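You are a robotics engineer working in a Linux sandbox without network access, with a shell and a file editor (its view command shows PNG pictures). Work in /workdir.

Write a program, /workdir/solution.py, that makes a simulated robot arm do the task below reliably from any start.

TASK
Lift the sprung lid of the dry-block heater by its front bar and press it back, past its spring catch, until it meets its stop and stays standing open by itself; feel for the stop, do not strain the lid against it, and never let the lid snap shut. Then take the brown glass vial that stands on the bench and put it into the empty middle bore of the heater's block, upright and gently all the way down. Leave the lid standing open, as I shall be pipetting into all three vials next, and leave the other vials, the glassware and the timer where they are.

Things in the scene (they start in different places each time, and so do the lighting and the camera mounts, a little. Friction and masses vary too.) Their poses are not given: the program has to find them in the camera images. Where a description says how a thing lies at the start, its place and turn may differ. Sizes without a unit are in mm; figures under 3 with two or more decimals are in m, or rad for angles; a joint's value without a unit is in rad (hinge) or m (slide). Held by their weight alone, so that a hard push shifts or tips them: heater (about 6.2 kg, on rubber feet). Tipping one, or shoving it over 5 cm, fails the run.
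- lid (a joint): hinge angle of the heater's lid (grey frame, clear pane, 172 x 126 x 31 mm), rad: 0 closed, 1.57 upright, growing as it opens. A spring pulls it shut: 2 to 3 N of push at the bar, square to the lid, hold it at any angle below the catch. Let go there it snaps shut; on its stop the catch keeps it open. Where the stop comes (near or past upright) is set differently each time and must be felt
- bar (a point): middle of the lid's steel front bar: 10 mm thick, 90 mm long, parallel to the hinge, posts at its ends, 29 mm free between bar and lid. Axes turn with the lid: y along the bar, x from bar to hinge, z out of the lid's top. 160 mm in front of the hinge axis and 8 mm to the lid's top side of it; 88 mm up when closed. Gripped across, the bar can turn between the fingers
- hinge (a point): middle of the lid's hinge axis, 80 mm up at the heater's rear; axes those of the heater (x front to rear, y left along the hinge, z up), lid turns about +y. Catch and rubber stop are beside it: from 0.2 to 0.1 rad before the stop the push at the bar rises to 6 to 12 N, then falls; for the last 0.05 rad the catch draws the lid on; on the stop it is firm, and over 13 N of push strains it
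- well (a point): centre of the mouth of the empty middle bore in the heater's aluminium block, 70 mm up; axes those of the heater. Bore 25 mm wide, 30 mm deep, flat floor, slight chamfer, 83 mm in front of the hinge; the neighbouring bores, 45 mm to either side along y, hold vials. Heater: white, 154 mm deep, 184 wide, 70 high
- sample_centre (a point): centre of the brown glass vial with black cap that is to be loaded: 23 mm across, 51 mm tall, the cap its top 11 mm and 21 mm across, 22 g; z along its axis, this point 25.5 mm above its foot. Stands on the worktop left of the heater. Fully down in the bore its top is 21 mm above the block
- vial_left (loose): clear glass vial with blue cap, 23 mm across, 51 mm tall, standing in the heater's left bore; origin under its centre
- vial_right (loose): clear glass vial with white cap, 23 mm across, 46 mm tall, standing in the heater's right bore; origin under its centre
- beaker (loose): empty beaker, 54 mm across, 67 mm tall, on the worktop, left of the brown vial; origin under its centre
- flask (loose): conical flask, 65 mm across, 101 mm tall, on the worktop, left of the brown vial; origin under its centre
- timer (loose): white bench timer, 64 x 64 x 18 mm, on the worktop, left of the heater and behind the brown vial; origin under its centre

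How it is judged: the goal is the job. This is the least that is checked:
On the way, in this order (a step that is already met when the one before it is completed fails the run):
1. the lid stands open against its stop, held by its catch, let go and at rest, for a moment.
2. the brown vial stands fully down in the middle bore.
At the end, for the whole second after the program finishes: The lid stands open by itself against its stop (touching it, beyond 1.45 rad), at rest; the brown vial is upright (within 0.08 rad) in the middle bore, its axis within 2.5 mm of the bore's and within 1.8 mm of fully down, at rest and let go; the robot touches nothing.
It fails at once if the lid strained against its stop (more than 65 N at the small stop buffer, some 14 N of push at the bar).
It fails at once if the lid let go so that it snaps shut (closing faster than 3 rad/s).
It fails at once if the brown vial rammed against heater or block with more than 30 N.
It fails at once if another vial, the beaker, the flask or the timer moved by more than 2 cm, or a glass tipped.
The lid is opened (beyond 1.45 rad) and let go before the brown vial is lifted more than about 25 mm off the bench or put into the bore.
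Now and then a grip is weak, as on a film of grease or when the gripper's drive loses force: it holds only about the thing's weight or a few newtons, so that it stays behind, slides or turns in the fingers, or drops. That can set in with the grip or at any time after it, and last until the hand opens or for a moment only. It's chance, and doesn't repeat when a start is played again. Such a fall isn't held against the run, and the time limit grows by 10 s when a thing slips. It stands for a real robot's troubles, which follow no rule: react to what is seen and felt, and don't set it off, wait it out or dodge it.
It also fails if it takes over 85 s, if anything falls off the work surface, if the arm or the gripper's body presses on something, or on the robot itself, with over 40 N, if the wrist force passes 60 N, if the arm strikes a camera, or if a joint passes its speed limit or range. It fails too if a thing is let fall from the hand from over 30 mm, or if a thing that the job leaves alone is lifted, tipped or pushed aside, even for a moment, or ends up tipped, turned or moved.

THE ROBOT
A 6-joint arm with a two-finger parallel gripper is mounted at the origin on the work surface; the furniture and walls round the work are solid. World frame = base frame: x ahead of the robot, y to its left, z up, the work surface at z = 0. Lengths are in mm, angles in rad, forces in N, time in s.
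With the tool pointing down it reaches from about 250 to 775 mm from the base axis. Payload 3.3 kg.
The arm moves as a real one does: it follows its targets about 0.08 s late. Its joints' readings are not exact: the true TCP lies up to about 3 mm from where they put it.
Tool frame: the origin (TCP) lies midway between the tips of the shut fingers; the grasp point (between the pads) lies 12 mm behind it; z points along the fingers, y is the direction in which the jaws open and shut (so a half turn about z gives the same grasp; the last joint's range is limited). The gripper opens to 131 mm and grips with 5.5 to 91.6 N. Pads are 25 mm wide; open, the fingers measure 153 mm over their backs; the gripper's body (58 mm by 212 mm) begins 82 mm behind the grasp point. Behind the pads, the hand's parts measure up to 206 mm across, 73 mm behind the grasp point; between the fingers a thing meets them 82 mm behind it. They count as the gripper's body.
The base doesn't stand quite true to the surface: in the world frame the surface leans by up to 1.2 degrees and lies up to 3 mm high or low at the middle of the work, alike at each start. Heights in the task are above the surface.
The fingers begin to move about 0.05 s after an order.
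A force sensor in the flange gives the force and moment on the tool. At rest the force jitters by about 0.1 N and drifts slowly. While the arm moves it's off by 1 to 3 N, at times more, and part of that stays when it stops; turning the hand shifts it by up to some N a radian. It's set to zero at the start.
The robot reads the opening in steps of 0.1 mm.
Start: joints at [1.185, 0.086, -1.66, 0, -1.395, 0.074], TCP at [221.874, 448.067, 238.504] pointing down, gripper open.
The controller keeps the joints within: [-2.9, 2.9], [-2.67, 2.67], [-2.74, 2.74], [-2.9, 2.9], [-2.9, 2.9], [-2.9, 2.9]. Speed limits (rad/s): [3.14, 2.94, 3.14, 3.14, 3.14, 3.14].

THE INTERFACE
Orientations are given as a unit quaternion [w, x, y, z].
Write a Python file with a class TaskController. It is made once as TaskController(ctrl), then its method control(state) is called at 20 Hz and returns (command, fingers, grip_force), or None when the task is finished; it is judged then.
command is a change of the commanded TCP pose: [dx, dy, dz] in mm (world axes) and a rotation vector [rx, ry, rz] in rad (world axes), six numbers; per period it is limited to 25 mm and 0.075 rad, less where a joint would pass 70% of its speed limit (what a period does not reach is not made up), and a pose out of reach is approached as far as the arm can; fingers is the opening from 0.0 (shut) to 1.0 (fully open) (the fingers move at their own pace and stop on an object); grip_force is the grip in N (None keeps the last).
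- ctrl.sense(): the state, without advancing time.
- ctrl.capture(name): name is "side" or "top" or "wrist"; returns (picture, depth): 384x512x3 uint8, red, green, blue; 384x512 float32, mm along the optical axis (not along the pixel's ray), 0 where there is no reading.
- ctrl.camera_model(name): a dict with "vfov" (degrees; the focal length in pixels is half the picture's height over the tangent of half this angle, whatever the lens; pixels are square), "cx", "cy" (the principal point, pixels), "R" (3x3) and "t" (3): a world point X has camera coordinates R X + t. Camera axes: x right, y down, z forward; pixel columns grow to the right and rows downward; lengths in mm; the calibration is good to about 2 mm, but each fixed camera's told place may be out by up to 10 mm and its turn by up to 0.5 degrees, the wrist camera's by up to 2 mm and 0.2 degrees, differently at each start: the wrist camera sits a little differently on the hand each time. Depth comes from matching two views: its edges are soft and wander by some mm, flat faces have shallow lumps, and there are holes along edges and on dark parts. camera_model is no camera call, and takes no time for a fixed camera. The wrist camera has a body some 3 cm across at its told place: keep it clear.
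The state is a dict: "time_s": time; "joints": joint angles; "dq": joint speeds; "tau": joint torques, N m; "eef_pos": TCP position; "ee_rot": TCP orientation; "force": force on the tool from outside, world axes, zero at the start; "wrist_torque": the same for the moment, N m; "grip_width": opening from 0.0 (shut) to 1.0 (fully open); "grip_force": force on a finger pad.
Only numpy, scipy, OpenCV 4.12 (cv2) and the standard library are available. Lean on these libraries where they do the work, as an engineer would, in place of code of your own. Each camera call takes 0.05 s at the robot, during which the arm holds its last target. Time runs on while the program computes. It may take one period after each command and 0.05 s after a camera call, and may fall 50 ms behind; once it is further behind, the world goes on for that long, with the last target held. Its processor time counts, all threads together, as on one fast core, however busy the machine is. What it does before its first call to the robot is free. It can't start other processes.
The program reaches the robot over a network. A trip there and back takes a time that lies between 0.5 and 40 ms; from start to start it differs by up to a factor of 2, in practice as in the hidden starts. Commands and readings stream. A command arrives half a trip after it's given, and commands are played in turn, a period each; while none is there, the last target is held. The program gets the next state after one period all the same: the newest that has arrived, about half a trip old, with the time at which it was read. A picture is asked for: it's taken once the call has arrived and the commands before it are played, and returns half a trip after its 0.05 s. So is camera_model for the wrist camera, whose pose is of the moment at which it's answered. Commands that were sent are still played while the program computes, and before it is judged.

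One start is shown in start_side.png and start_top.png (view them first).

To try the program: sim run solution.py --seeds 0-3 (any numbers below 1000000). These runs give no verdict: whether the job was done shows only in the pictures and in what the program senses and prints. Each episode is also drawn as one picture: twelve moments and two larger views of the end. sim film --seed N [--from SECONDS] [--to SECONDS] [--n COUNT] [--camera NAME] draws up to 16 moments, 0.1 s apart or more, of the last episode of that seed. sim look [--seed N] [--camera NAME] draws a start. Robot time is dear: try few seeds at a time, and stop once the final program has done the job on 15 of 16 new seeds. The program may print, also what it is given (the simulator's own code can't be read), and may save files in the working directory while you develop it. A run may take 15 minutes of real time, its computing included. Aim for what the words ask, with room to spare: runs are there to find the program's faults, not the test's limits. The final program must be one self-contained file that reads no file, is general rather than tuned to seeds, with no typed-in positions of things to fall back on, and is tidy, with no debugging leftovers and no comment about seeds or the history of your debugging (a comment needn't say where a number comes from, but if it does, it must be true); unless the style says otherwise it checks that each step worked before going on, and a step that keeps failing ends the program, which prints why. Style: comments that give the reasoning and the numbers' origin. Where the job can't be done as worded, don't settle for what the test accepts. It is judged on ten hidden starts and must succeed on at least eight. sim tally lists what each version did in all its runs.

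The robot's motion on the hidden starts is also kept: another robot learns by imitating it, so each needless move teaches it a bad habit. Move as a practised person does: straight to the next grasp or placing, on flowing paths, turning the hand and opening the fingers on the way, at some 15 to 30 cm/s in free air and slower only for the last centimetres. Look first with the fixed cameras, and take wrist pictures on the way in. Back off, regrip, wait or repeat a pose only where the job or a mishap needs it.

View /workdir/start_side.png

View /workdir/start_top.png

```bash
cd /workdir; ls -la; sim --help; sim run --help; sim film --help; sim look --help; nproc; python3 -c "import numpy,scipy,cv2;print(numpy.__version__,scipy.__version__,cv2.__version__)"
```

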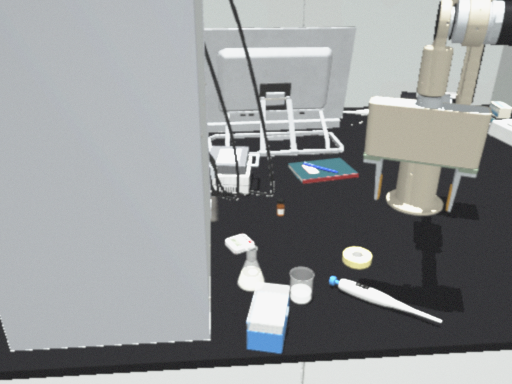

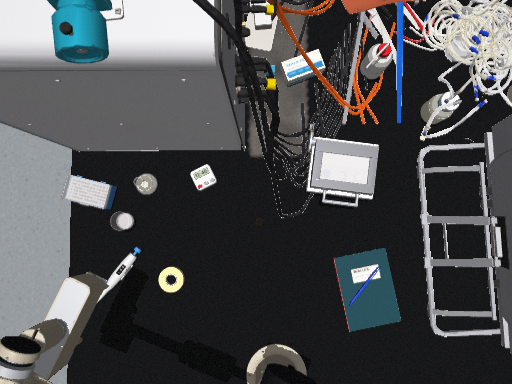

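```text
total 612
drwxr-xr-x  3 agent agent   4096 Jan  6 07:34 .
drwxr-xr-x 23 root  root    4096 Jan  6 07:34 ..
drwxr-xr-x  2 agent agent   4096 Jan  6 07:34 pics
-rw-r--r--  1 agent agent 277774 Jan  1  1970 start_side.png
-rw-r--r--  1 agent agent 332042 Jan  1  1970 start_top.png
usage: sim [-h] {run,look,film,tally} ...

positional arguments:
  {run,look,film,tally}

options:
  -h, --help            show this help message and exit
usage: sim run [-h] [--seeds SEEDS] [--film] program

positional arguments:
  program

options:
  -h, --help     show this help message and exit
  --seeds SEEDS
  --film
usage: sim film [-h] [--seed SEED] [--from START] [--to STOP] [--n N]
                [--camera CAMERA]

options:
  -h, --help       show this help message and exit
  --seed SEED
  --from START
  --to STOP
  --n N
  --camera CAMERA
usage: sim look [-h] [--seed SEED] [--camera CAMERA]

options:
  -h, --help       show this help message and exit
  --seed SEED
  --camera CAMERA
4
2.3.5 1.16.1 4.12.0
```

```bash
cd /workdir; mkdir -p data; cat > probe.py <<'E'
import numpy as np, pickle, time, os
class TaskController:
    def __init__(s, ctrl):
        s.c=ctrl
    def control(s, st):
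        d={'st':st}
        for n in ('top','side','wrist'):
            d[n]=s.c.capture(n); d[n+'_m']=s.c.camera_model(n)
        k=len(os.listdir('/workdir/data'))
        pickle.dump(d,open('/workdir/data/p%d.pkl'%k,'wb'))
        print(k,st)
        for n in ('top','side','wrist'): print(n,d[n+'_m'])
        return None
E
sim run probe.py --seeds 0-5; ls data pics; sim tally
```

```text
seed 0: ran (1.6 s)
  peaks (forces smoothed over 0.04 s; joint_speed as a share of its limit): {'wrist_N': 0.02, 'joint_speed': 0.0}
  printed:
    2 {'time_s': 0.0, 'joints': array([ 1.18498515e+00,  8.64868164e-02, -1.66076667e+00,  1.15653409e-04,
           -1.39520448e+00,  7.39679700e-02]), 'dq': array([ 0.00137012, -0.00080105, -0.00245161, -0.0013276 , -0.0027343 ,
           -0.00018677]), 'tau': array([ 1.16414132e-01, -2.21647177e+01,  2.31058590e+01, -9.61332165e-01,
            3.11346540e-02,  2.76729843e-03]), 'eef_pos': array([221.76164674, 447.87547861, 238.08878763]), 'ee_rot': array([ 2.08694286e-04,  8.49637591e-01,  5.27366830e-01, -3.83251024e-04]), 'force': array([0., 0., 0.]), 'wrist_torque': array([-6.27189659e-05, -8.82475888e-04,  5.33818842e-04]), 'grip_force': 0.0, 'grip_width': 0.9998932764140877}
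    top {'vfov': 43.07702486927104, 'cx': 258.4970829190244, 'cy': 190.60217998377092, 'R': array([[-1.76200916e-04, -9.99943559e-01,  1.06229480e-02],
           [-9.97790170e-01, -5.30024744e-04, -6.64416670e-02],
           [ 6.64435474e-02, -1.06111801e-02, -9.97733761e-01]]), 't': array([  71.83822588,  539.62871682, 1363.20927637])}
    side {'vfov': 45.27970491340616, 'cx': 255.9503116636337, 'cy': 192.80119125607456, 'R': array([[-0.99847924,  0.05361437, -0.01283372],
           [ 0.03388608,  0.41324772, -0.90998794],
           [-0.04348493, -0.90903895, -0.41443605]]), 't': array([ 513.15946986,   35.78318937, 1426.0098463 ])}
    wrist {'vfov': 54.368488630660515, 'cx': 252.92910020267357, 'cy': 191.64630779196742, 'R': array([[ 8.95944710e-01, -4.44165456e-01, -3.53083731e-04],
           [-4.32696318e-01, -8.72988763e-01,  2.25087795e-01],
           [-1.00284461e-01, -2.01513441e-01, -9.74338422e-01]]), 't': array([ 20.73417096, 456.00490873, 538.69072617])}
seed 1: ran (1.6 s)
  peaks (forces smoothed over 0.04 s; joint_speed as a share of its limit): {'wrist_N': 0.02, 'joint_speed': 0.0}
  printed:
    1 {'time_s': 0.0, 'joints': array([ 1.18500011e+00,  8.65005251e-02, -1.66078754e+00,  1.00763914e-04,
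           -1.39520025e+00,  7.40075358e-02]), 'dq': array([-0.000521  ,  0.00053206, -0.00204827, -0.00030325,  0.00252809,
            0.00219939]), 'tau': array([ 1.17940027e-01, -2.21739448e+01,  2.31093416e+01, -9.60287188e-01,
            3.89102710e-02,  6.50532177e-03]), 'eef_pos': array([221.75668572, 447.86950618, 238.07300163]), 'ee_rot': array([ 2.23562033e-04,  8.49643387e-01,  5.27357479e-01, -3.91193731e-04]), 'force': array([0., 0., 0.]), 'wrist_torque': array([0.0102284 , 0.00681854, 0.00385417]), 'grip_force': 0.0, 'grip_width': 0.9998932764140877}
    top {'vfov': 43.07702486927104, 'cx': 258.4970829190244, 'cy': 190.60217998377092, 'R': array([[-0.01918483, -0.99973778,  0.01250277],
           [-0.99892347,  0.01863795, -0.04247981],
           [ 0.04223565, -0.01330428, -0.99901909]]), 't': array([  68.4571881 ,  499.75295982, 1368.59079574])}
    side {'vfov': 45.27970491340616, 'cx': 255.9503116636337, 'cy': 192.80119125607456, 'R': array([[-0.99748525,  0.07018362, -0.00987064],
           [ 0.03901744,  0.42751423, -0.90316622],
           [-0.05916764, -0.90128011, -0.42917752]]), 't': array([ 507.41863824,   29.31312414, 1450.09482599])}
    wrist {'vfov': 54.368488630660515, 'cx': 252.92910020267357, 'cy': 191.64630779196742, 'R': array([[ 8.95944758e-01, -4.44165359e-01, -3.53140926e-04],
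           [-4.32696284e-01, -8.72988959e-01,  2.25087103e-01],
           [-1.00284182e-01, -2.01512807e-01, -9.74338582e-01]]), 't': array([ 20.73297865, 456.00516517, 538.6909867 ])}
seed 2: ran (1.61 s)
  peaks (forces smoothed over 0.04 s; joint_speed as a share of its limit): {'wrist_N': 0.02, 'joint_speed': 0.0}
  printed:
    3 {'time_s': 0.0, 'joints': array([ 1.18502024e+00,  8.65010371e-02, -1.66077791e+00,  1.14258493e-04,
           -1.39521653e+00,  7.40195365e-02]), 'dq': array([-0.00086203, -0.00117536,  0.00202604,  0.00079726,  0.00120299,
           -0.00219761]), 'tau': array([ 1.16439410e-01, -2.21801473e+01,  2.31055840e+01, -9.61472440e-01,
            3.17731365e-02, -5.11595508e-03]), 'eef_pos': array([221.74275561, 447.87417419, 238.07655123]), 'ee_rot': array([ 2.20308051e-04,  8.49641864e-01,  5.27359930e-01, -3.97997405e-04]), 'force': array([0., 0., 0.]), 'wrist_torque': array([-0.00015702,  0.00148596,  0.00112055]), 'grip_force': 0.0, 'grip_width': 0.9998932764140877}
    top {'vfov': 43.07702486927104, 'cx': 258.4970829190244, 'cy': 190.60217998377092, 'R': array([[-0.0300383 , -0.99954251,  0.00353167],
           [-0.99736996,  0.02973948, -0.06609629],
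           [ 0.06596102, -0.0055078 , -0.997807  ]]), 't': array([  76.14859117,  523.15905408, 1389.75345041])}
    side {'vfov': 45.27970491340616, 'cx': 255.9503116636337, 'cy': 192.80119125607456, 'R': array([[-0.99786703,  0.05906722, -0.02779293],
           [ 0.05046838,  0.4280109 , -0.90236335],
           [-0.04140441, -0.9018413 , -0.430079  ]]), 't': array([ 539.5805074,   18.4541962, 1436.9929892])}
    wrist {'vfov': 54.368488630660515, 'cx': 252.92910020267357, 'cy': 191.64630779196742, 'R': array([[ 8.95944758e-01, -4.44165360e-01, -3.53133710e-04],
           [-4.32696249e-01, -8.72988885e-01,  2.25087456e-01],
           [-1.00284333e-01, -2.01513127e-01, -9.74338500e-01]]), 't': array([ 20.7278215 , 456.00402092, 538.69320137])}
seed 3: ran (1.59 s)
  peaks (forces smoothed over 0.04 s; joint_speed as a share of its limit): {'wrist_N': 0.02, 'joint_speed': 0.0}
  printed:
    0 {'time_s': 0.0, 'joints': array([ 1.18500574e+00,  8.64983456e-02, -1.66079286e+00,  1.12558571e-04,
           -1.39518012e+00,  7.39996541e-02]), 'dq': array([-0.0013124 ,  0.00141635,  0.00058628,  0.00134163, -0.00099429,
           -0.00155541]), 'tau': array([ 1.10550080e-01, -2.21905682e+01,  2.31039987e+01, -9.53578160e-01,
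            3.50935934e-02, -1.05639028e-03]), 'eef_pos': array([221.7521881 , 447.87663318, 238.07102511]), 'ee_rot': array([ 2.13866406e-04,  8.49640374e-01,  5.27362342e-01, -3.87744684e-04]), 'force': array([0., 0., 0.]), 'wrist_torque': array([-0.00805225,  0.0012612 ,  0.00613843]), 'grip_force': 0.0, 'grip_width': 0.9998932764140877}
    top {'vfov': 43.07702486927104, 'cx': 258.4970829190244, 'cy': 190.60217998377092, 'R': array([[-0.01237173, -0.99988727,  0.00850782],
           [-0.9986746 ,  0.01193072, -0.0500669 ],
           [ 0.04995975, -0.00911596, -0.99870963]]), 't': array([  61.46234884,  516.65170297, 1391.58753975])}
    side {'vfov': 45.27970491340616, 'cx': 255.9503116636337, 'cy': 192.80119125607456, 'R': array([[-0.9993555 ,  0.03030262,  0.01924407],
           [-0.00431032,  0.43091773, -0.90238093],
           [-0.03563711, -0.90188229, -0.43050939]]), 't': array([ 521.78525787,   45.29924372, 1431.23523961])}
    wrist {'vfov': 54.368488630660515, 'cx': 252.92910020267357, 'cy': 191.64630779196742, 'R': array([[ 8.95944758e-01, -4.44165359e-01, -3.53140926e-04],
           [-4.32696284e-01, -8.72988959e-01,  2.25087103e-01],
           [-1.00284182e-01, -2.01512807e-01, -9.74338582e-01]]), 't': array([ 20.73208972, 456.00491214, 538.69050136])}
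seed 4: ran (1.59 s)
  peaks (forces smoothed over 0.04 s; joint_speed as a share of its limit): {'wrist_N': 0.02, 'joint_speed': 0.0}
  printed:
    5 {'time_s': 0.0, 'joints': array([ 1.18500364e+00,  8.65011549e-02, -1.66078214e+00,  1.24552804e-04,
           -1.39519713e+00,  7.39986344e-02]), 'dq': array([-0.00029628,  0.00069756, -0.00049085, -0.00141012, -0.00171626,
            0.00046375]), 'tau': array([ 1.15212268e-01, -2.21856069e+01,  2.31039672e+01, -9.58682024e-01,
            2.54802910e-02, -3.89785365e-03]), 'eef_pos': array([221.74874388, 447.87630193, 238.07401346]), 'ee_rot': array([ 2.11773275e-04,  8.49641210e-01,  5.27360989e-01, -3.94901157e-04]), 'force': array([0., 0., 0.]), 'wrist_torque': array([ 0.00142841, -0.00267159,  0.01250175]), 'grip_force': 0.0, 'grip_width': 0.9998932764140877}
    top {'vfov': 43.07702486927104, 'cx': 258.4970829190244, 'cy': 190.60217998377092, 'R': array([[-0.03557777, -0.99925314,  0.01507942],
           [-0.99700875,  0.03445381, -0.06918445],
           [ 0.06861324, -0.01749574, -0.99748991]]), 't': array([  69.86613295,  537.48453137, 1349.75916547])}
    side {'vfov': 45.27970491340616, 'cx': 255.9503116636337, 'cy': 192.80119125607456, 'R': array([[-0.99941436,  0.02448895,  0.02390022],
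           [-0.01138666,  0.42064585, -0.90715347],
           [-0.03226876, -0.90689435, -0.42012066]]), 't': array([ 532.82222605,   70.84069017, 1435.16591079])}
    wrist {'vfov': 54.368488630660515, 'cx': 252.92910020267357, 'cy': 191.64630779196742, 'R': array([[ 8.95944758e-01, -4.44165359e-01, -3.53140926e-04],
           [-4.32696284e-01, -8.72988959e-01,  2.25087103e-01],
           [-1.00284182e-01, -2.01512807e-01, -9.74338582e-01]]), 't': array([ 20.73429235, 456.00544971, 538.69087865])}
seed 5: ran (1.56 s)
  peaks (forces smoothed over 0.04 s; joint_speed as a share of its limit): {'wrist_N': 0.02, 'joint_speed': 0.0}
  printed:
    4 {'time_s': 0.0, 'joints': array([ 1.18500686e+00,  8.64852938e-02, -1.66078603e+00,  8.97472113e-05,
           -1.39519429e+00,  7.39798389e-02]), 'dq': array([ 0.0007457 ,  0.00293613, -0.00104625, -0.00263026,  0.00038879,
           -0.00022977]), 'tau': array([ 1.15908280e-01, -2.21985034e+01,  2.30969193e+01, -9.55438833e-01,
            2.35917260e-02,  3.22862397e-03]), 'eef_pos': array([221.75845884, 447.87277572, 238.08183791]), 'ee_rot': array([ 2.21259377e-04,  8.49633799e-01,  5.27372937e-01, -3.78828615e-04]), 'force': array([0., 0., 0.]), 'wrist_torque': array([-0.01203157, -0.00423164, -0.00102646]), 'grip_force': 0.0, 'grip_width': 0.9998932764140877}
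    top {'vfov': 43.07702486927104, 'cx': 258.4970829190244, 'cy': 190.60217998377092, 'R': array([[-0.02258295, -0.99967561,  0.01177636],
           [-0.99688643,  0.02162668, -0.07582694],
           [ 0.07554766, -0.01345209, -0.99705145]]), 't': array([  67.50719264,  525.59474475, 1378.62114984])}
    side {'vfov': 45.27970491340616, 'cx': 255.9503116636337, 'cy': 192.80119125607456, 'R': array([[-0.99645113,  0.08071723, -0.02387195],
           [ 0.05644519,  0.43037994, -0.90088126],
           [-0.06244264, -0.89903161, -0.43340867]]), 't': array([ 512.04528794,    7.41719815, 1437.79469188])}
    wrist {'vfov': 54.368488630660515, 'cx': 252.92910020267357, 'cy': 191.64630779196742, 'R': array([[ 8.95944645e-01, -4.44165586e-01, -3.53260301e-04],
           [-4.32696437e-01, -8.72988774e-01,  2.25087525e-01],
           [-1.00284525e-01, -2.01513108e-01, -9.74338484e-01]]), 't': array([ 20.72862018, 456.00404541, 538.6928091 ])}
6 run
data:
p0.pkl
p1.pkl
p2.pkl
p3.pkl
p4.pkl
p5.pkl

pics:
version 1, probe.py: 6 runs, on seeds 0-5; peak wrist force 0 N, highest fall 0 mm, largest shift of a thing to be left alone 0 mm
The program as it stands hasn't run.
```

```bash
cd /workdir; cat > v.py <<'E'
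import pickle,numpy as np,cv2
D=[pickle.load(open(f'data/p{k}.pkl','rb')) for k in range(6)]
def cloud(dep,m):
    f=192/np.tan(np.radians(m['vfov'])/2)
    v,u=np.mgrid[:384,:512]
    P=np.dstack([(u-m['cx'])/f*dep,(v-m['cy'])/f*dep,dep])
    return (P-m['t'])@m['R']
if __name__=='__main__':
  for n in('top','side'):
    ims=[d[n][0][:,:,::-1] for d in D]
    cv2.imwrite(f'pics/{n}6.png',np.vstack([np.hstack(ims[:3]),np.hstack(ims[3:])]))
    ims=[]
    for d in D:
        z=cloud(d[n][1],d[n+'_m'])[...,2]
        c=cv2.applyColorMap(np.clip((z+20)*255/160,0,255).astype('u1'),cv2.COLORMAP_JET);c[d[n][1]==0]=0
        ims.append(c)
    cv2.imwrite(f'pics/{n}6d.png',np.vstack([np.hstack(ims[:3]),np.hstack(ims[3:])]))
  for n in ('top','side','wrist'):
    m=D[0][n+'_m'];print(n,-m['R'].T@m['t'])
E
python3 v.py
```

View /workdir/pics/top6.png

View /workdir/pics/top6d.png

View /workdir/pics/side6.png

View /workdir/pics/side6d.png

```text
top [ 447.20395954   67.97705358 1415.13611432]
side [ 572.64931384 1255.47400946  646.99610728]
wrist [232.75895995 515.84876456 422.23343587]
```

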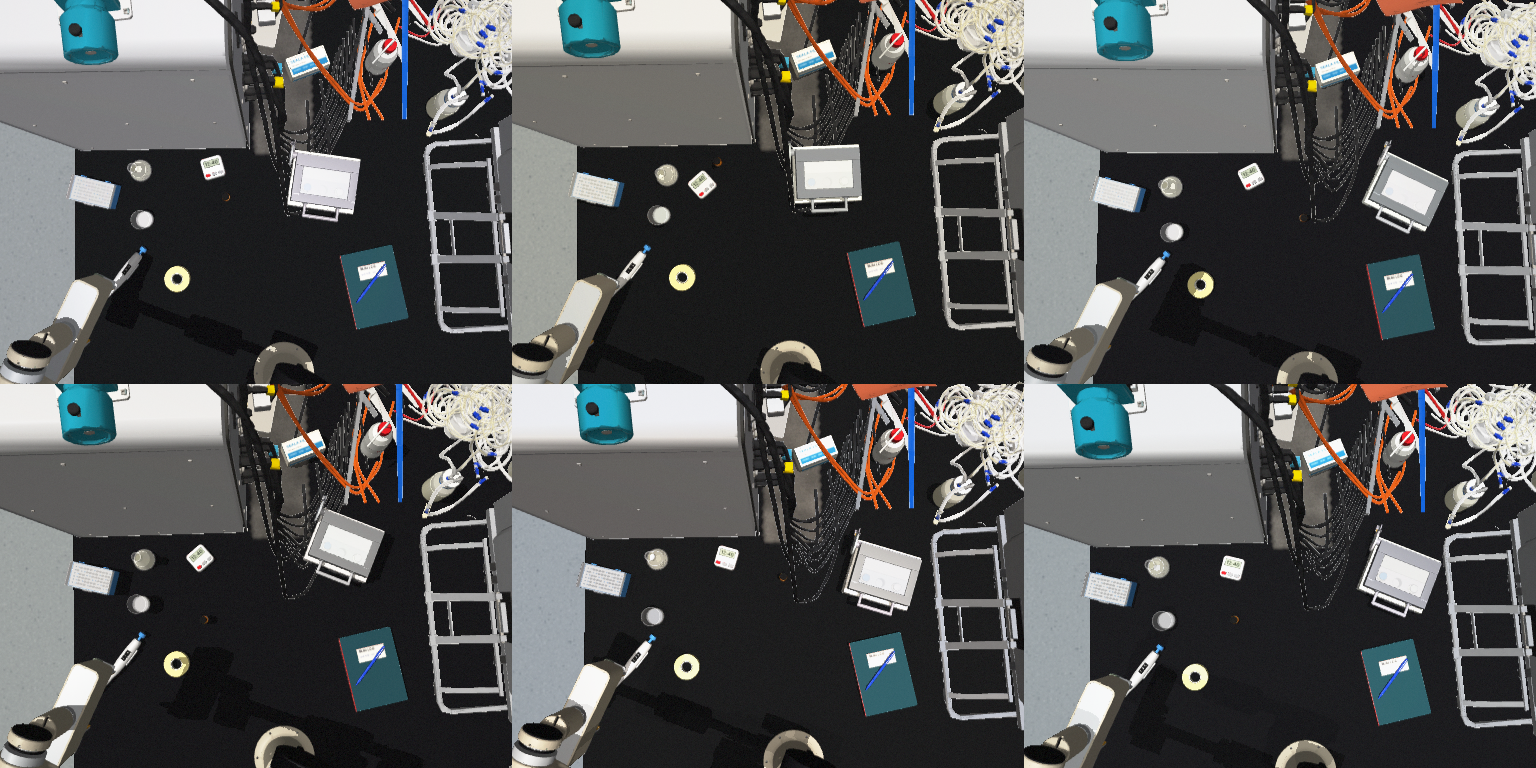

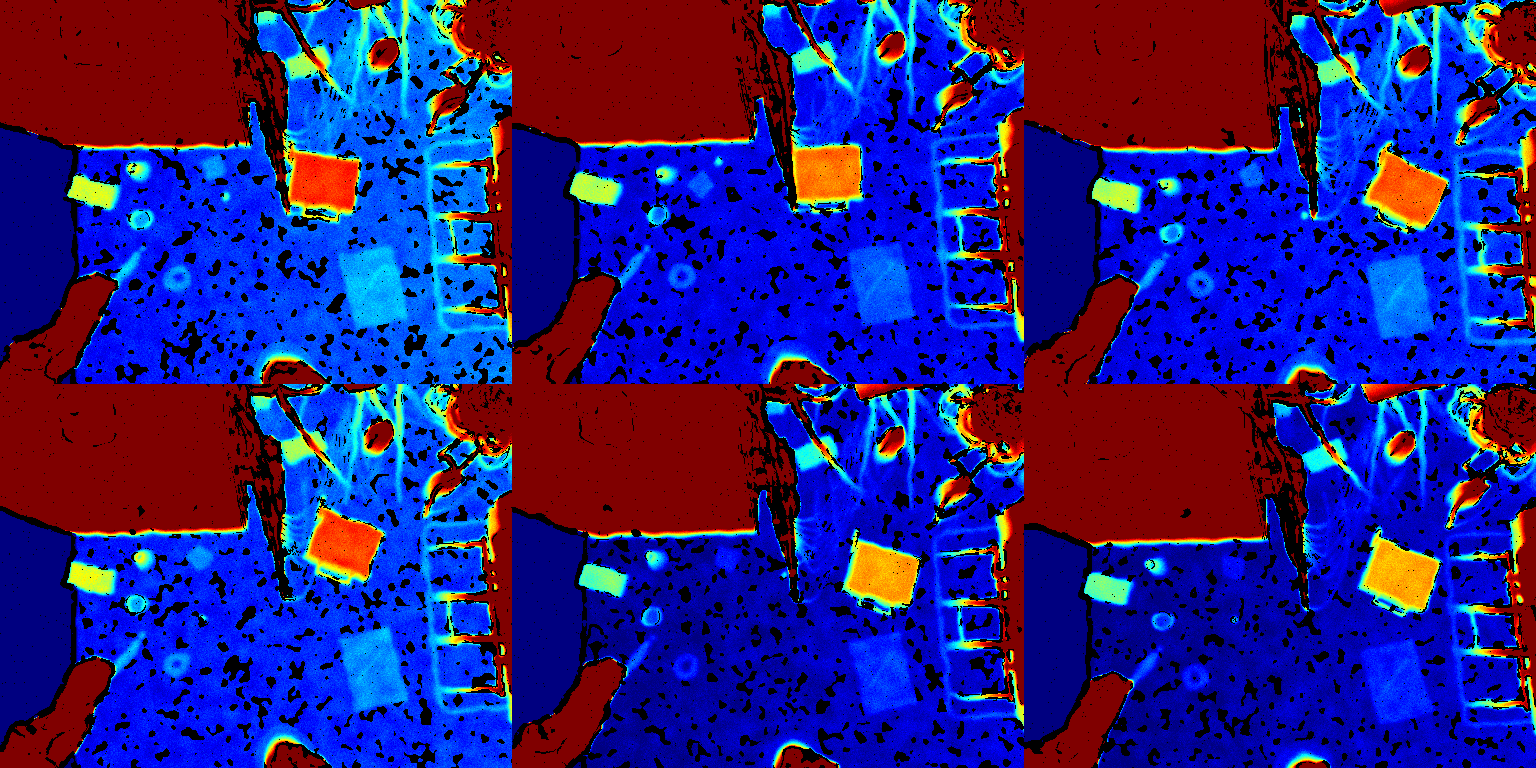

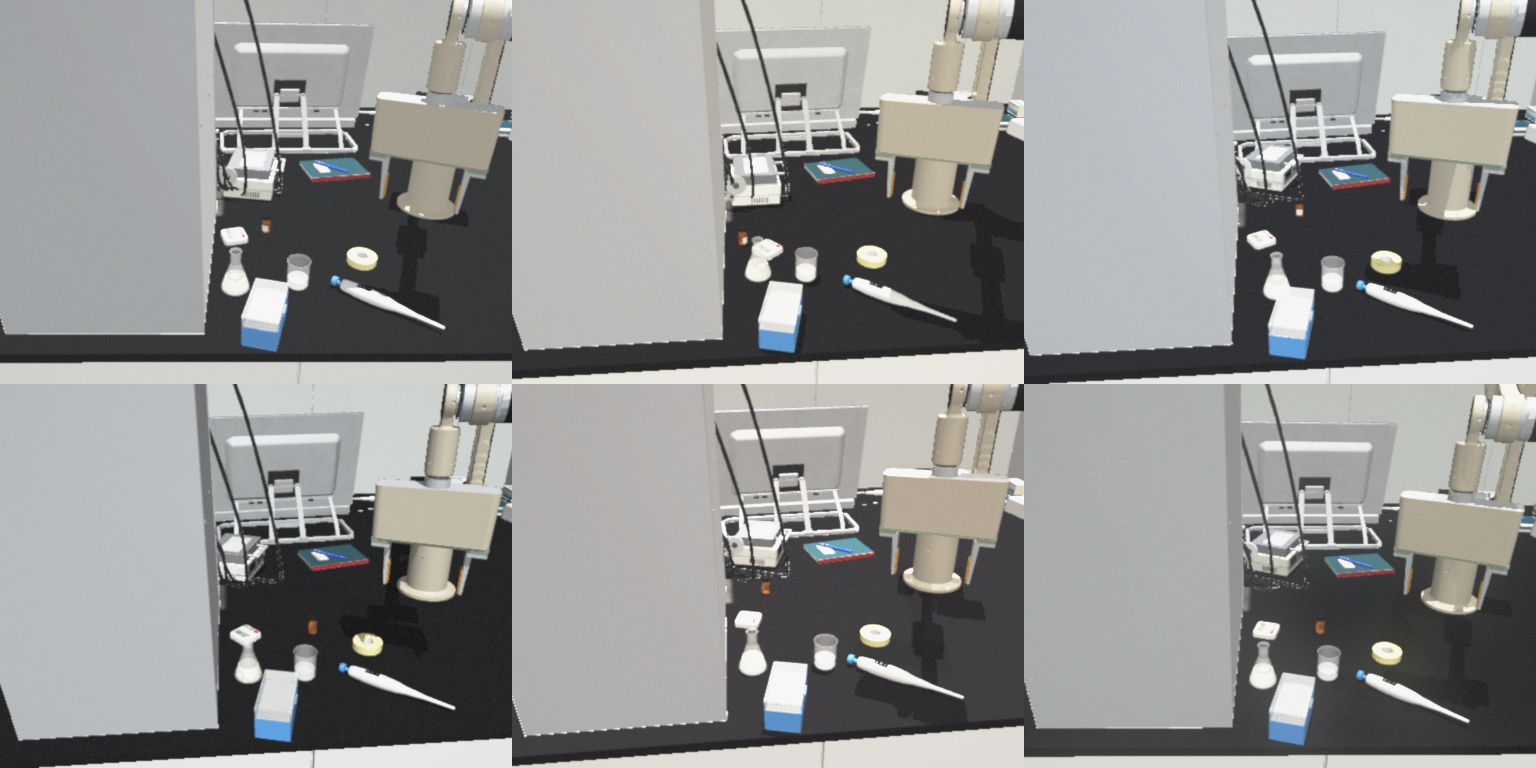

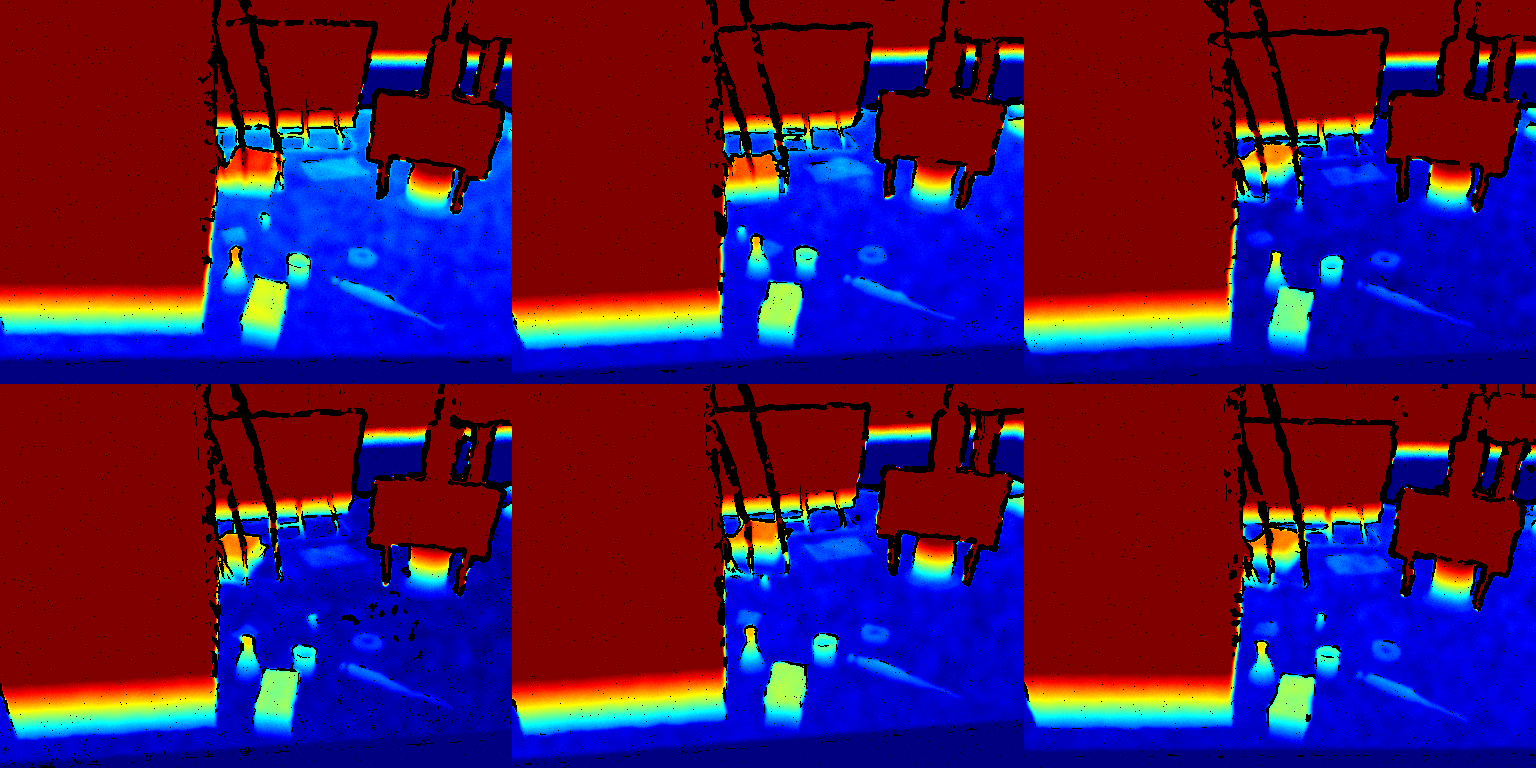

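```bash
cd /workdir; cat > v2.py <<'E'
from v import *
ims=[];
for d in D:
    ims.append(cv2.resize(d['top'][0][120:250,270:440,::-1],None,fx=3,fy=3,interpolation=cv2.INTER_CUBIC))
a=np.vstack([np.hstack(ims[:3]),np.hstack(ims[3:])])
ims=[]
for d in D:
    ims.append(cv2.resize(d['side'][0][130:260,190:360,::-1],None,fx=3,fy=3,interpolation=cv2.INTER_CUBIC))
cv2.imwrite('pics/z.png',np.vstack([a,np.hstack(ims[:3]),np.hstack(ims[3:])]))
# ortho views
P=np.vstack([cloud(d[n][1],d[n+'_m'])[d[n][1]>0] for d in D[2:3] for n in('top','side')])
C=np.vstack([d[n][0][d[n][1]>0] for d in D[2:3] for n in('top','side')])[:,::-1]
def view(a,b,la,lb,sel,key):
    im=np.full((lb[1]-lb[0],la[1]-la[0],3),(90,60,60),'u1')
    Q=P[sel];c=C[sel];o=np.argsort(Q[:,key]);Q=Q[o];c=c[o]
    for q,cc in zip(Q,c):
        cv2.circle(im,(int(q[a]-la[0]),int(lb[1]-q[b])),1,[int(x) for x in cc],-1)
    for x in range(la[0],la[1],100):
        cv2.line(im,(x-la[0],0),(x-la[0],2000),(0,120,0));cv2.putText(im,str(x),(x-la[0],12),0,.4,(0,255,255))
    for x in range(lb[0],lb[1],100):
        cv2.line(im,(0,lb[1]-x),(2000,lb[1]-x),(0,120,0));cv2.putText(im,str(x),(0,lb[1]-x),0,.4,(0,255,255))
    return im
cv2.imwrite('pics/o.png',np.hstack([view(0,1,(100,900),(-600,600),P[:,2]>-30,2),np.vstack([view(0,2,(100,900),(-100,700),(abs(P[:,1])<200),1),np.zeros((400,800,3),'u1')])]))
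E
python3 v2.py
```

View /workdir/pics/z.png

View /workdir/pics/o.png

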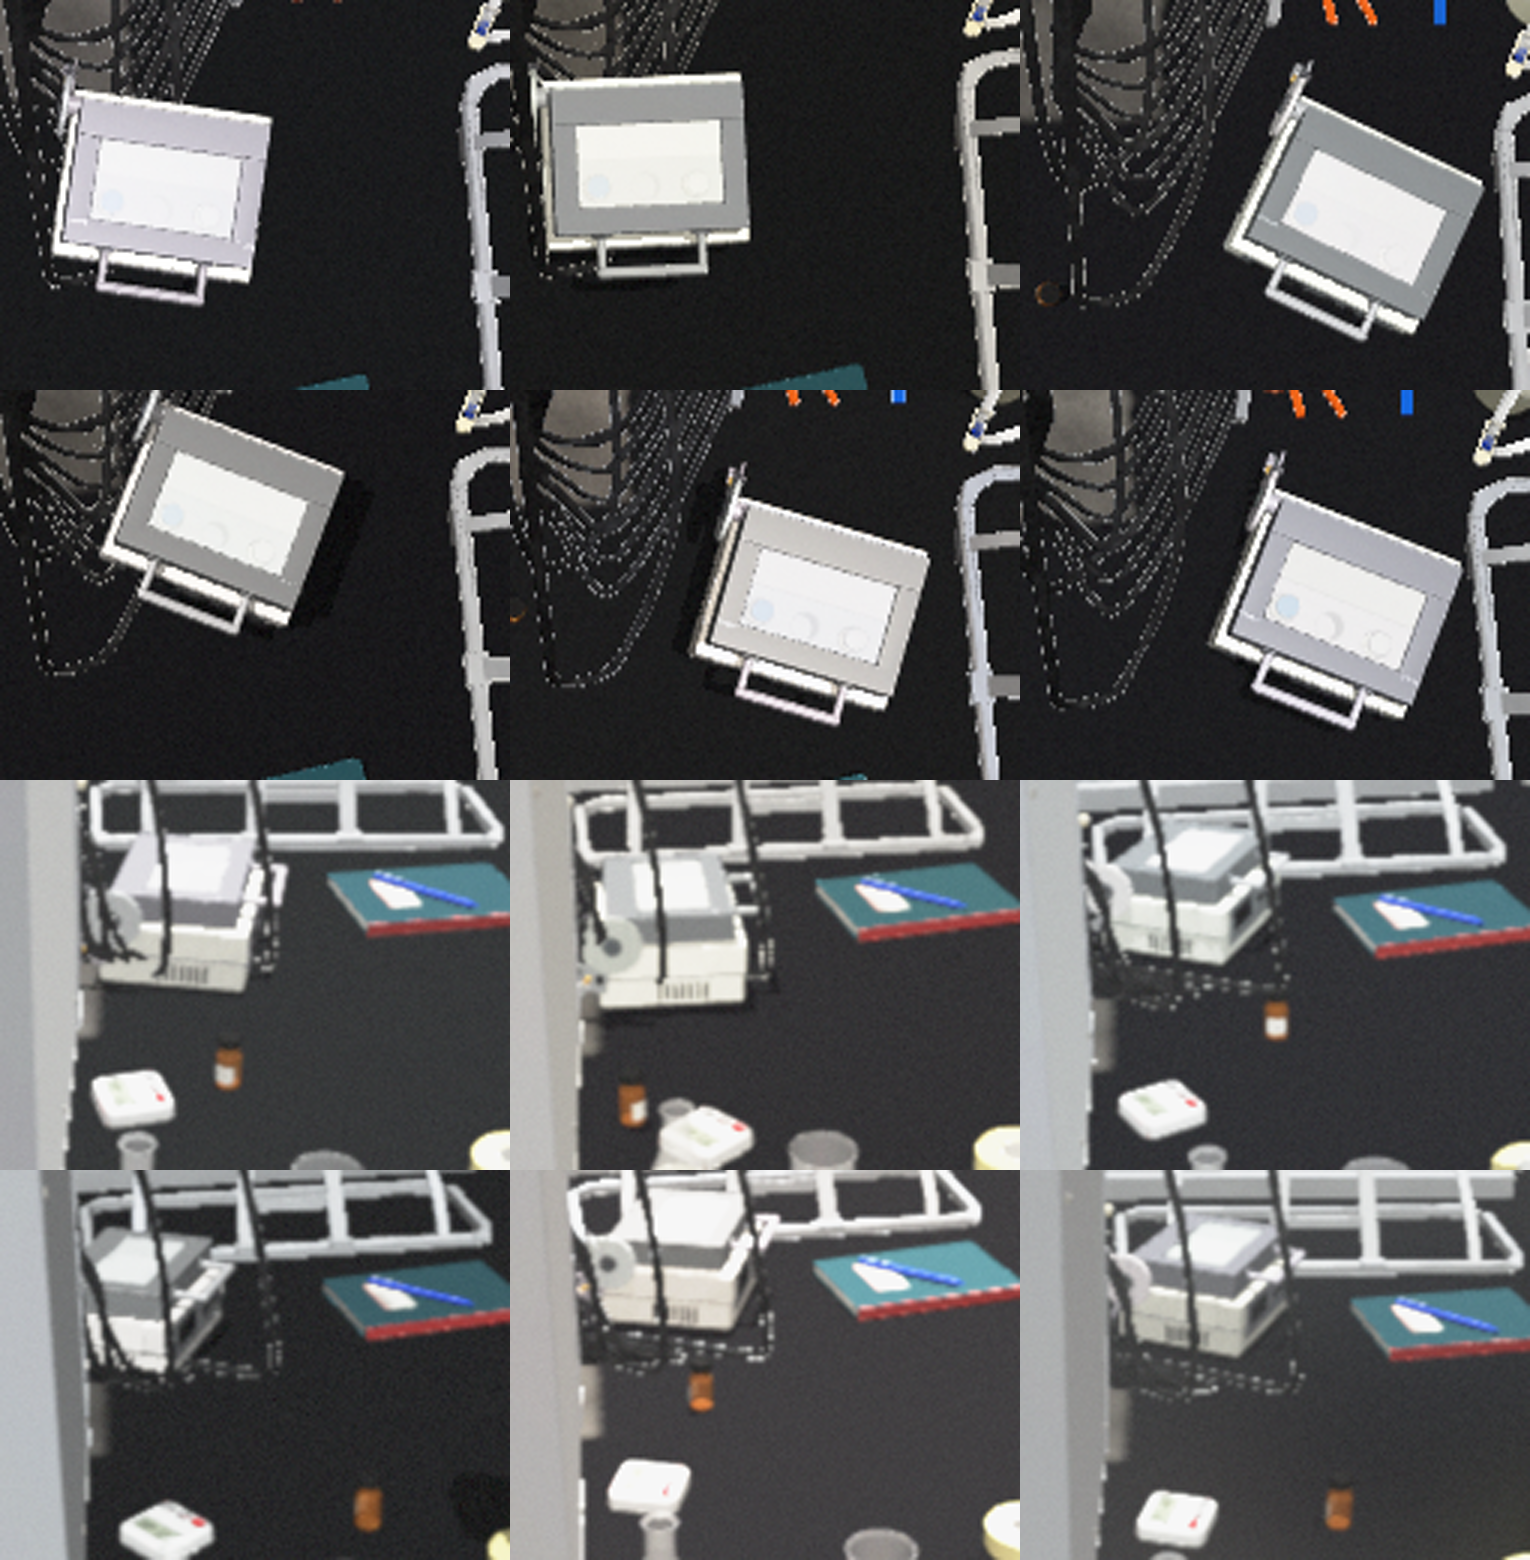

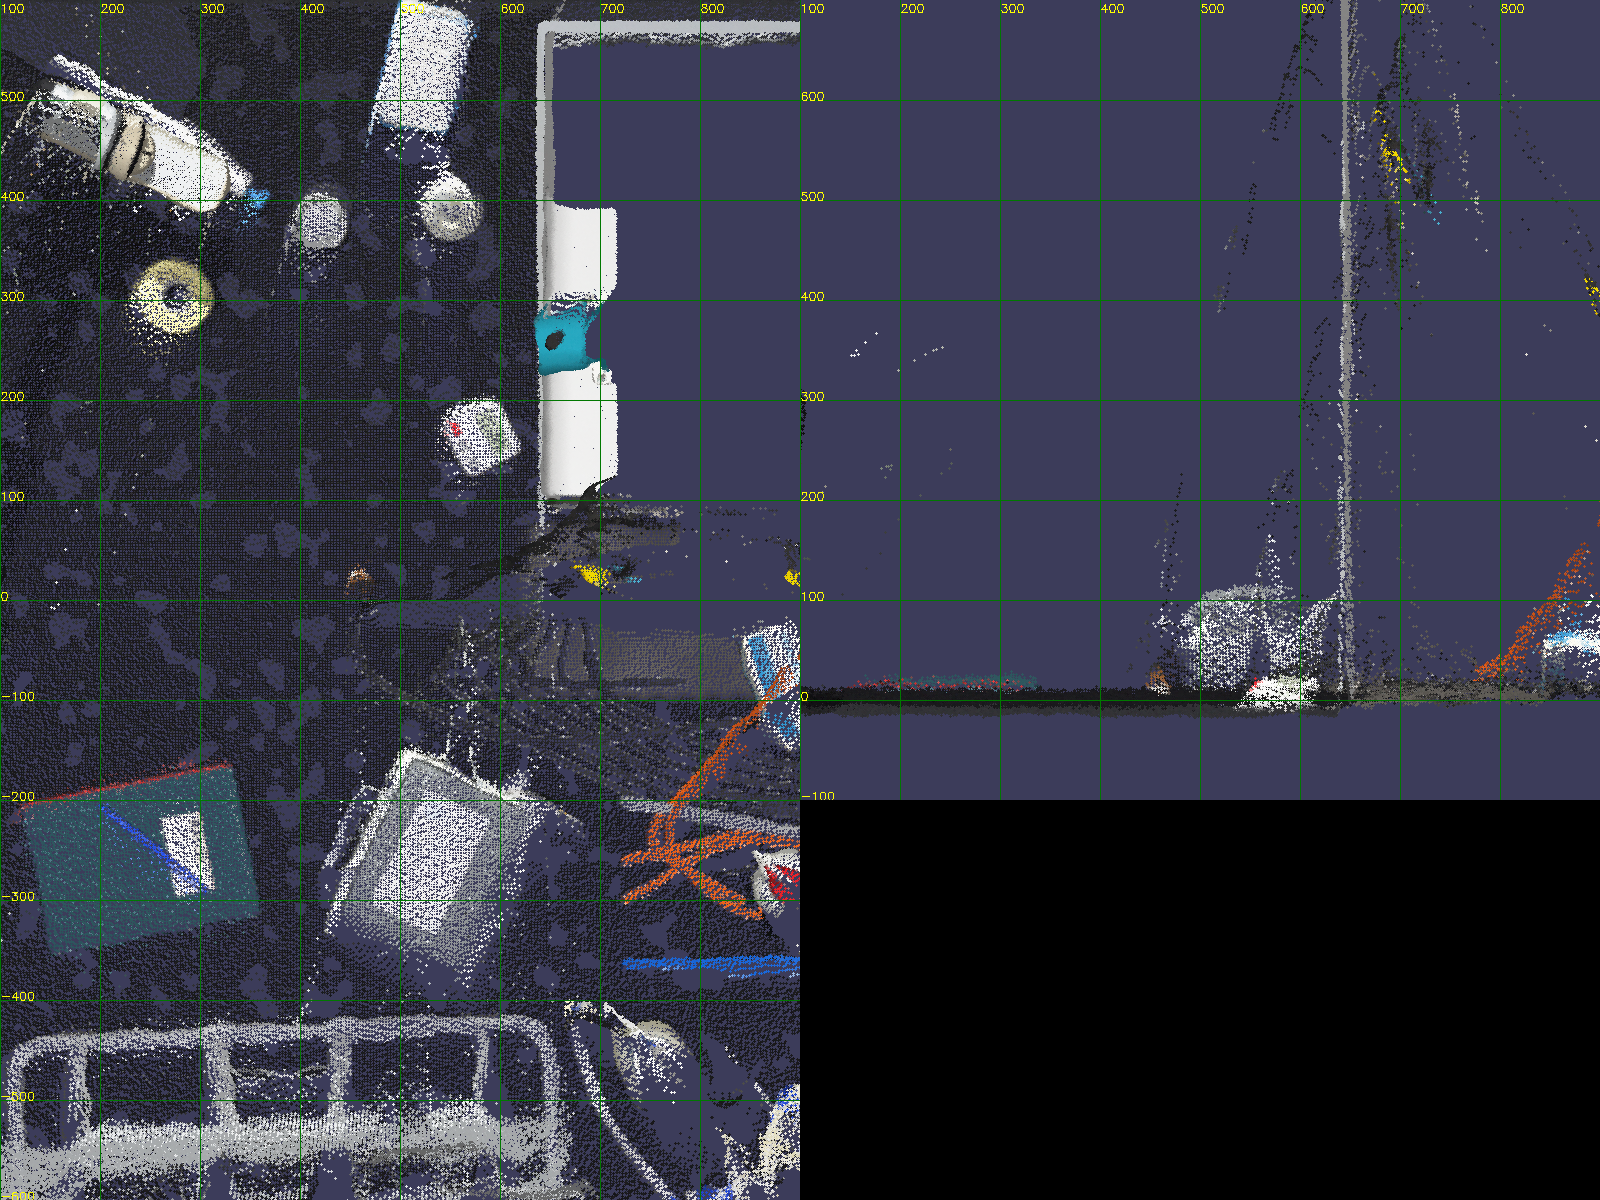

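```bash
cd /workdir; cat > v3.py <<'E'
from v import *
for d in D:
    for n in ('top','side'):
        im,dep=d[n];m=d[n+'_m'];P=cloud(dep,m)
        s=(dep>0)&(abs(P[...,2])<30)&(P[...,0]>150)&(P[...,0]<650)&(abs(P[...,1])<450)
        Q=P[s];k=np.ones(len(Q),bool)
        for t in(10,6,4,4):
            A=np.c_[Q[:,0]-450,Q[:,1],np.ones(len(Q))];c=np.linalg.lstsq(A[k],Q[k,2],rcond=None)[0];k=abs(A@c-Q[:,2])<t
        H=P[...,2]-(c[0]*(P[...,0]-450)+c[1]*P[...,1]+c[2])
        print(n,np.round(np.degrees(c[:2]),2),c[2].round(1),(A@c-Q[:,2])[k].std().round(2),end=' | ')
        if n=='top':
            M=((H>85)&(H<120)&(dep>0)&(im.min(2)>60)).astype('u1')
            M=cv2.morphologyEx(M,cv2.MORPH_CLOSE,np.ones((3,3)));M=cv2.morphologyEx(M,cv2.MORPH_OPEN,cv2.getStructuringElement(cv2.MORPH_ELLIPSE,(9,9)))
            N,L,S,_=cv2.connectedComponentsWithStats(M)
            for i in range(1,N):
                if S[i,4]>500:
                    k=(L==i)&(dep>0);print(np.round(np.hstack(cv2.minAreaRect(P[k][:,:2].astype('f4'))),1),np.median(H[k]).round(1),end=' ')
        hsv=cv2.cvtColor(im,cv2.COLOR_RGB2HSV)
        M=((hsv[...,0]>=5)&(hsv[...,0]<=20)&(hsv[...,1]>120)&(hsv[...,2]>35)).astype('u1')
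        N,L,S,C=cv2.connectedComponentsWithStats(M)
        for i in range(1,N):
            k=(L==i)&(dep>0)
            if k.any():
                q=np.median(P[k],0)
                if q[2]<70 and q[0]<700: print('\n    ',S[i],q.round(),np.median(hsv[k],0),end='')
        print()
E
python3 v3.py
```

```text
top [-0.1  -0.98] 9.4 2.13 | [ 536.6 -120.9  174.   136.3   80.8] 102.1 
     [224 194   6   8  15] [494. 143.  30.] [ 14. 159.  85.]
     [222 198   1   1   1] [497. 160.  24.] [ 10. 125.  57.]
side [ 0.38 -0.9 ] 10.2 1.97 | 
     [263 220   8  13  51] [498. 164.  34.] [ 13. 146. 132.]
top [ 0.01 -0.28] -1.9 2.13 | [543.1 -91.  141.9 184.    2.4] 102.4 
     [201 157   9   9  26] [579. 201.  29.] [ 13.  190.5  86.5]
     [336 263   1   1   1] [ 291. -158.   -1.] [  8. 123.  52.]
     [350 324   1   1   1] [ 120. -192.    6.] [  5. 176.  42.]
side [-0.04 -0.74] 1.7 1.92 | 
     [226 232   9  14  78] [594. 199.  21.] [ 12.  159.  139.5]
top [ 0.15 -0.65] 2.1 2.13 | [ 539.8 -255.5  195.3  139.4   62.1] 100.1 
     [361 145   1   1   1] [ 665. -214.   52.] [ 19. 141. 185.]
     [275 215   6   7  11] [459.  22.   6.] [ 13. 136.  67.]
     [278 214   1   1   1] [473.  18.  35.] [ 14. 140.  53.]
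side [-0.23 -0.52] -8.6 2.0 | 
     [272 204   7   5  33] [458.  20.  22.] [ 13. 152. 141.]
     [275 216   1   1   1] [459.  38.  -2.] [ 11. 123. 118.]
top [ 0.31 -0.47] 6.3 2.13 | [ 600.2 -177.9  172.8  137.9   67.5] 101.8 
     [203 231   6   9  19] [405. 215.  16.] [ 13.  177.   85.5]
side [ 0.49 -0.35] -8.8 1.99 | 
     [308 236   9  15 115] [407. 235.   7.] [ 13. 166. 134.]
top [ 0.24 -0.77] -10.6 2.15 | [ 516.6 -254.   180.9  138.4   72.1] 101.3 
     [268 190   1   1   1] [529.  28.   4.] [ 11. 146.  49.]
     [267 192   8   6  16] [513.  18.  -9.] [ 14. 153.  69.]
side [ 0.51 -0.48] -2.6 2.02 | 
     [250 198   8  13  83] [524.  22.  13.] [ 12. 155. 149.]
top [ 0.06 -0.67] -11.8 2.15 | [ 525.  -264.4  183.   145.3   66.2] 101.1 
     [207 232   2   1   2] [429. 200.   1.] [ 12. 137.  54.]
     [211 232   4   8  15] [418. 183.   8.] [ 14.  184.5 103. ]
side [ 0.02 -0.52] -2.6 2.02 | 
     [292 237   9  13  86] [430. 194.  13.] [ 12. 151. 136.]
```

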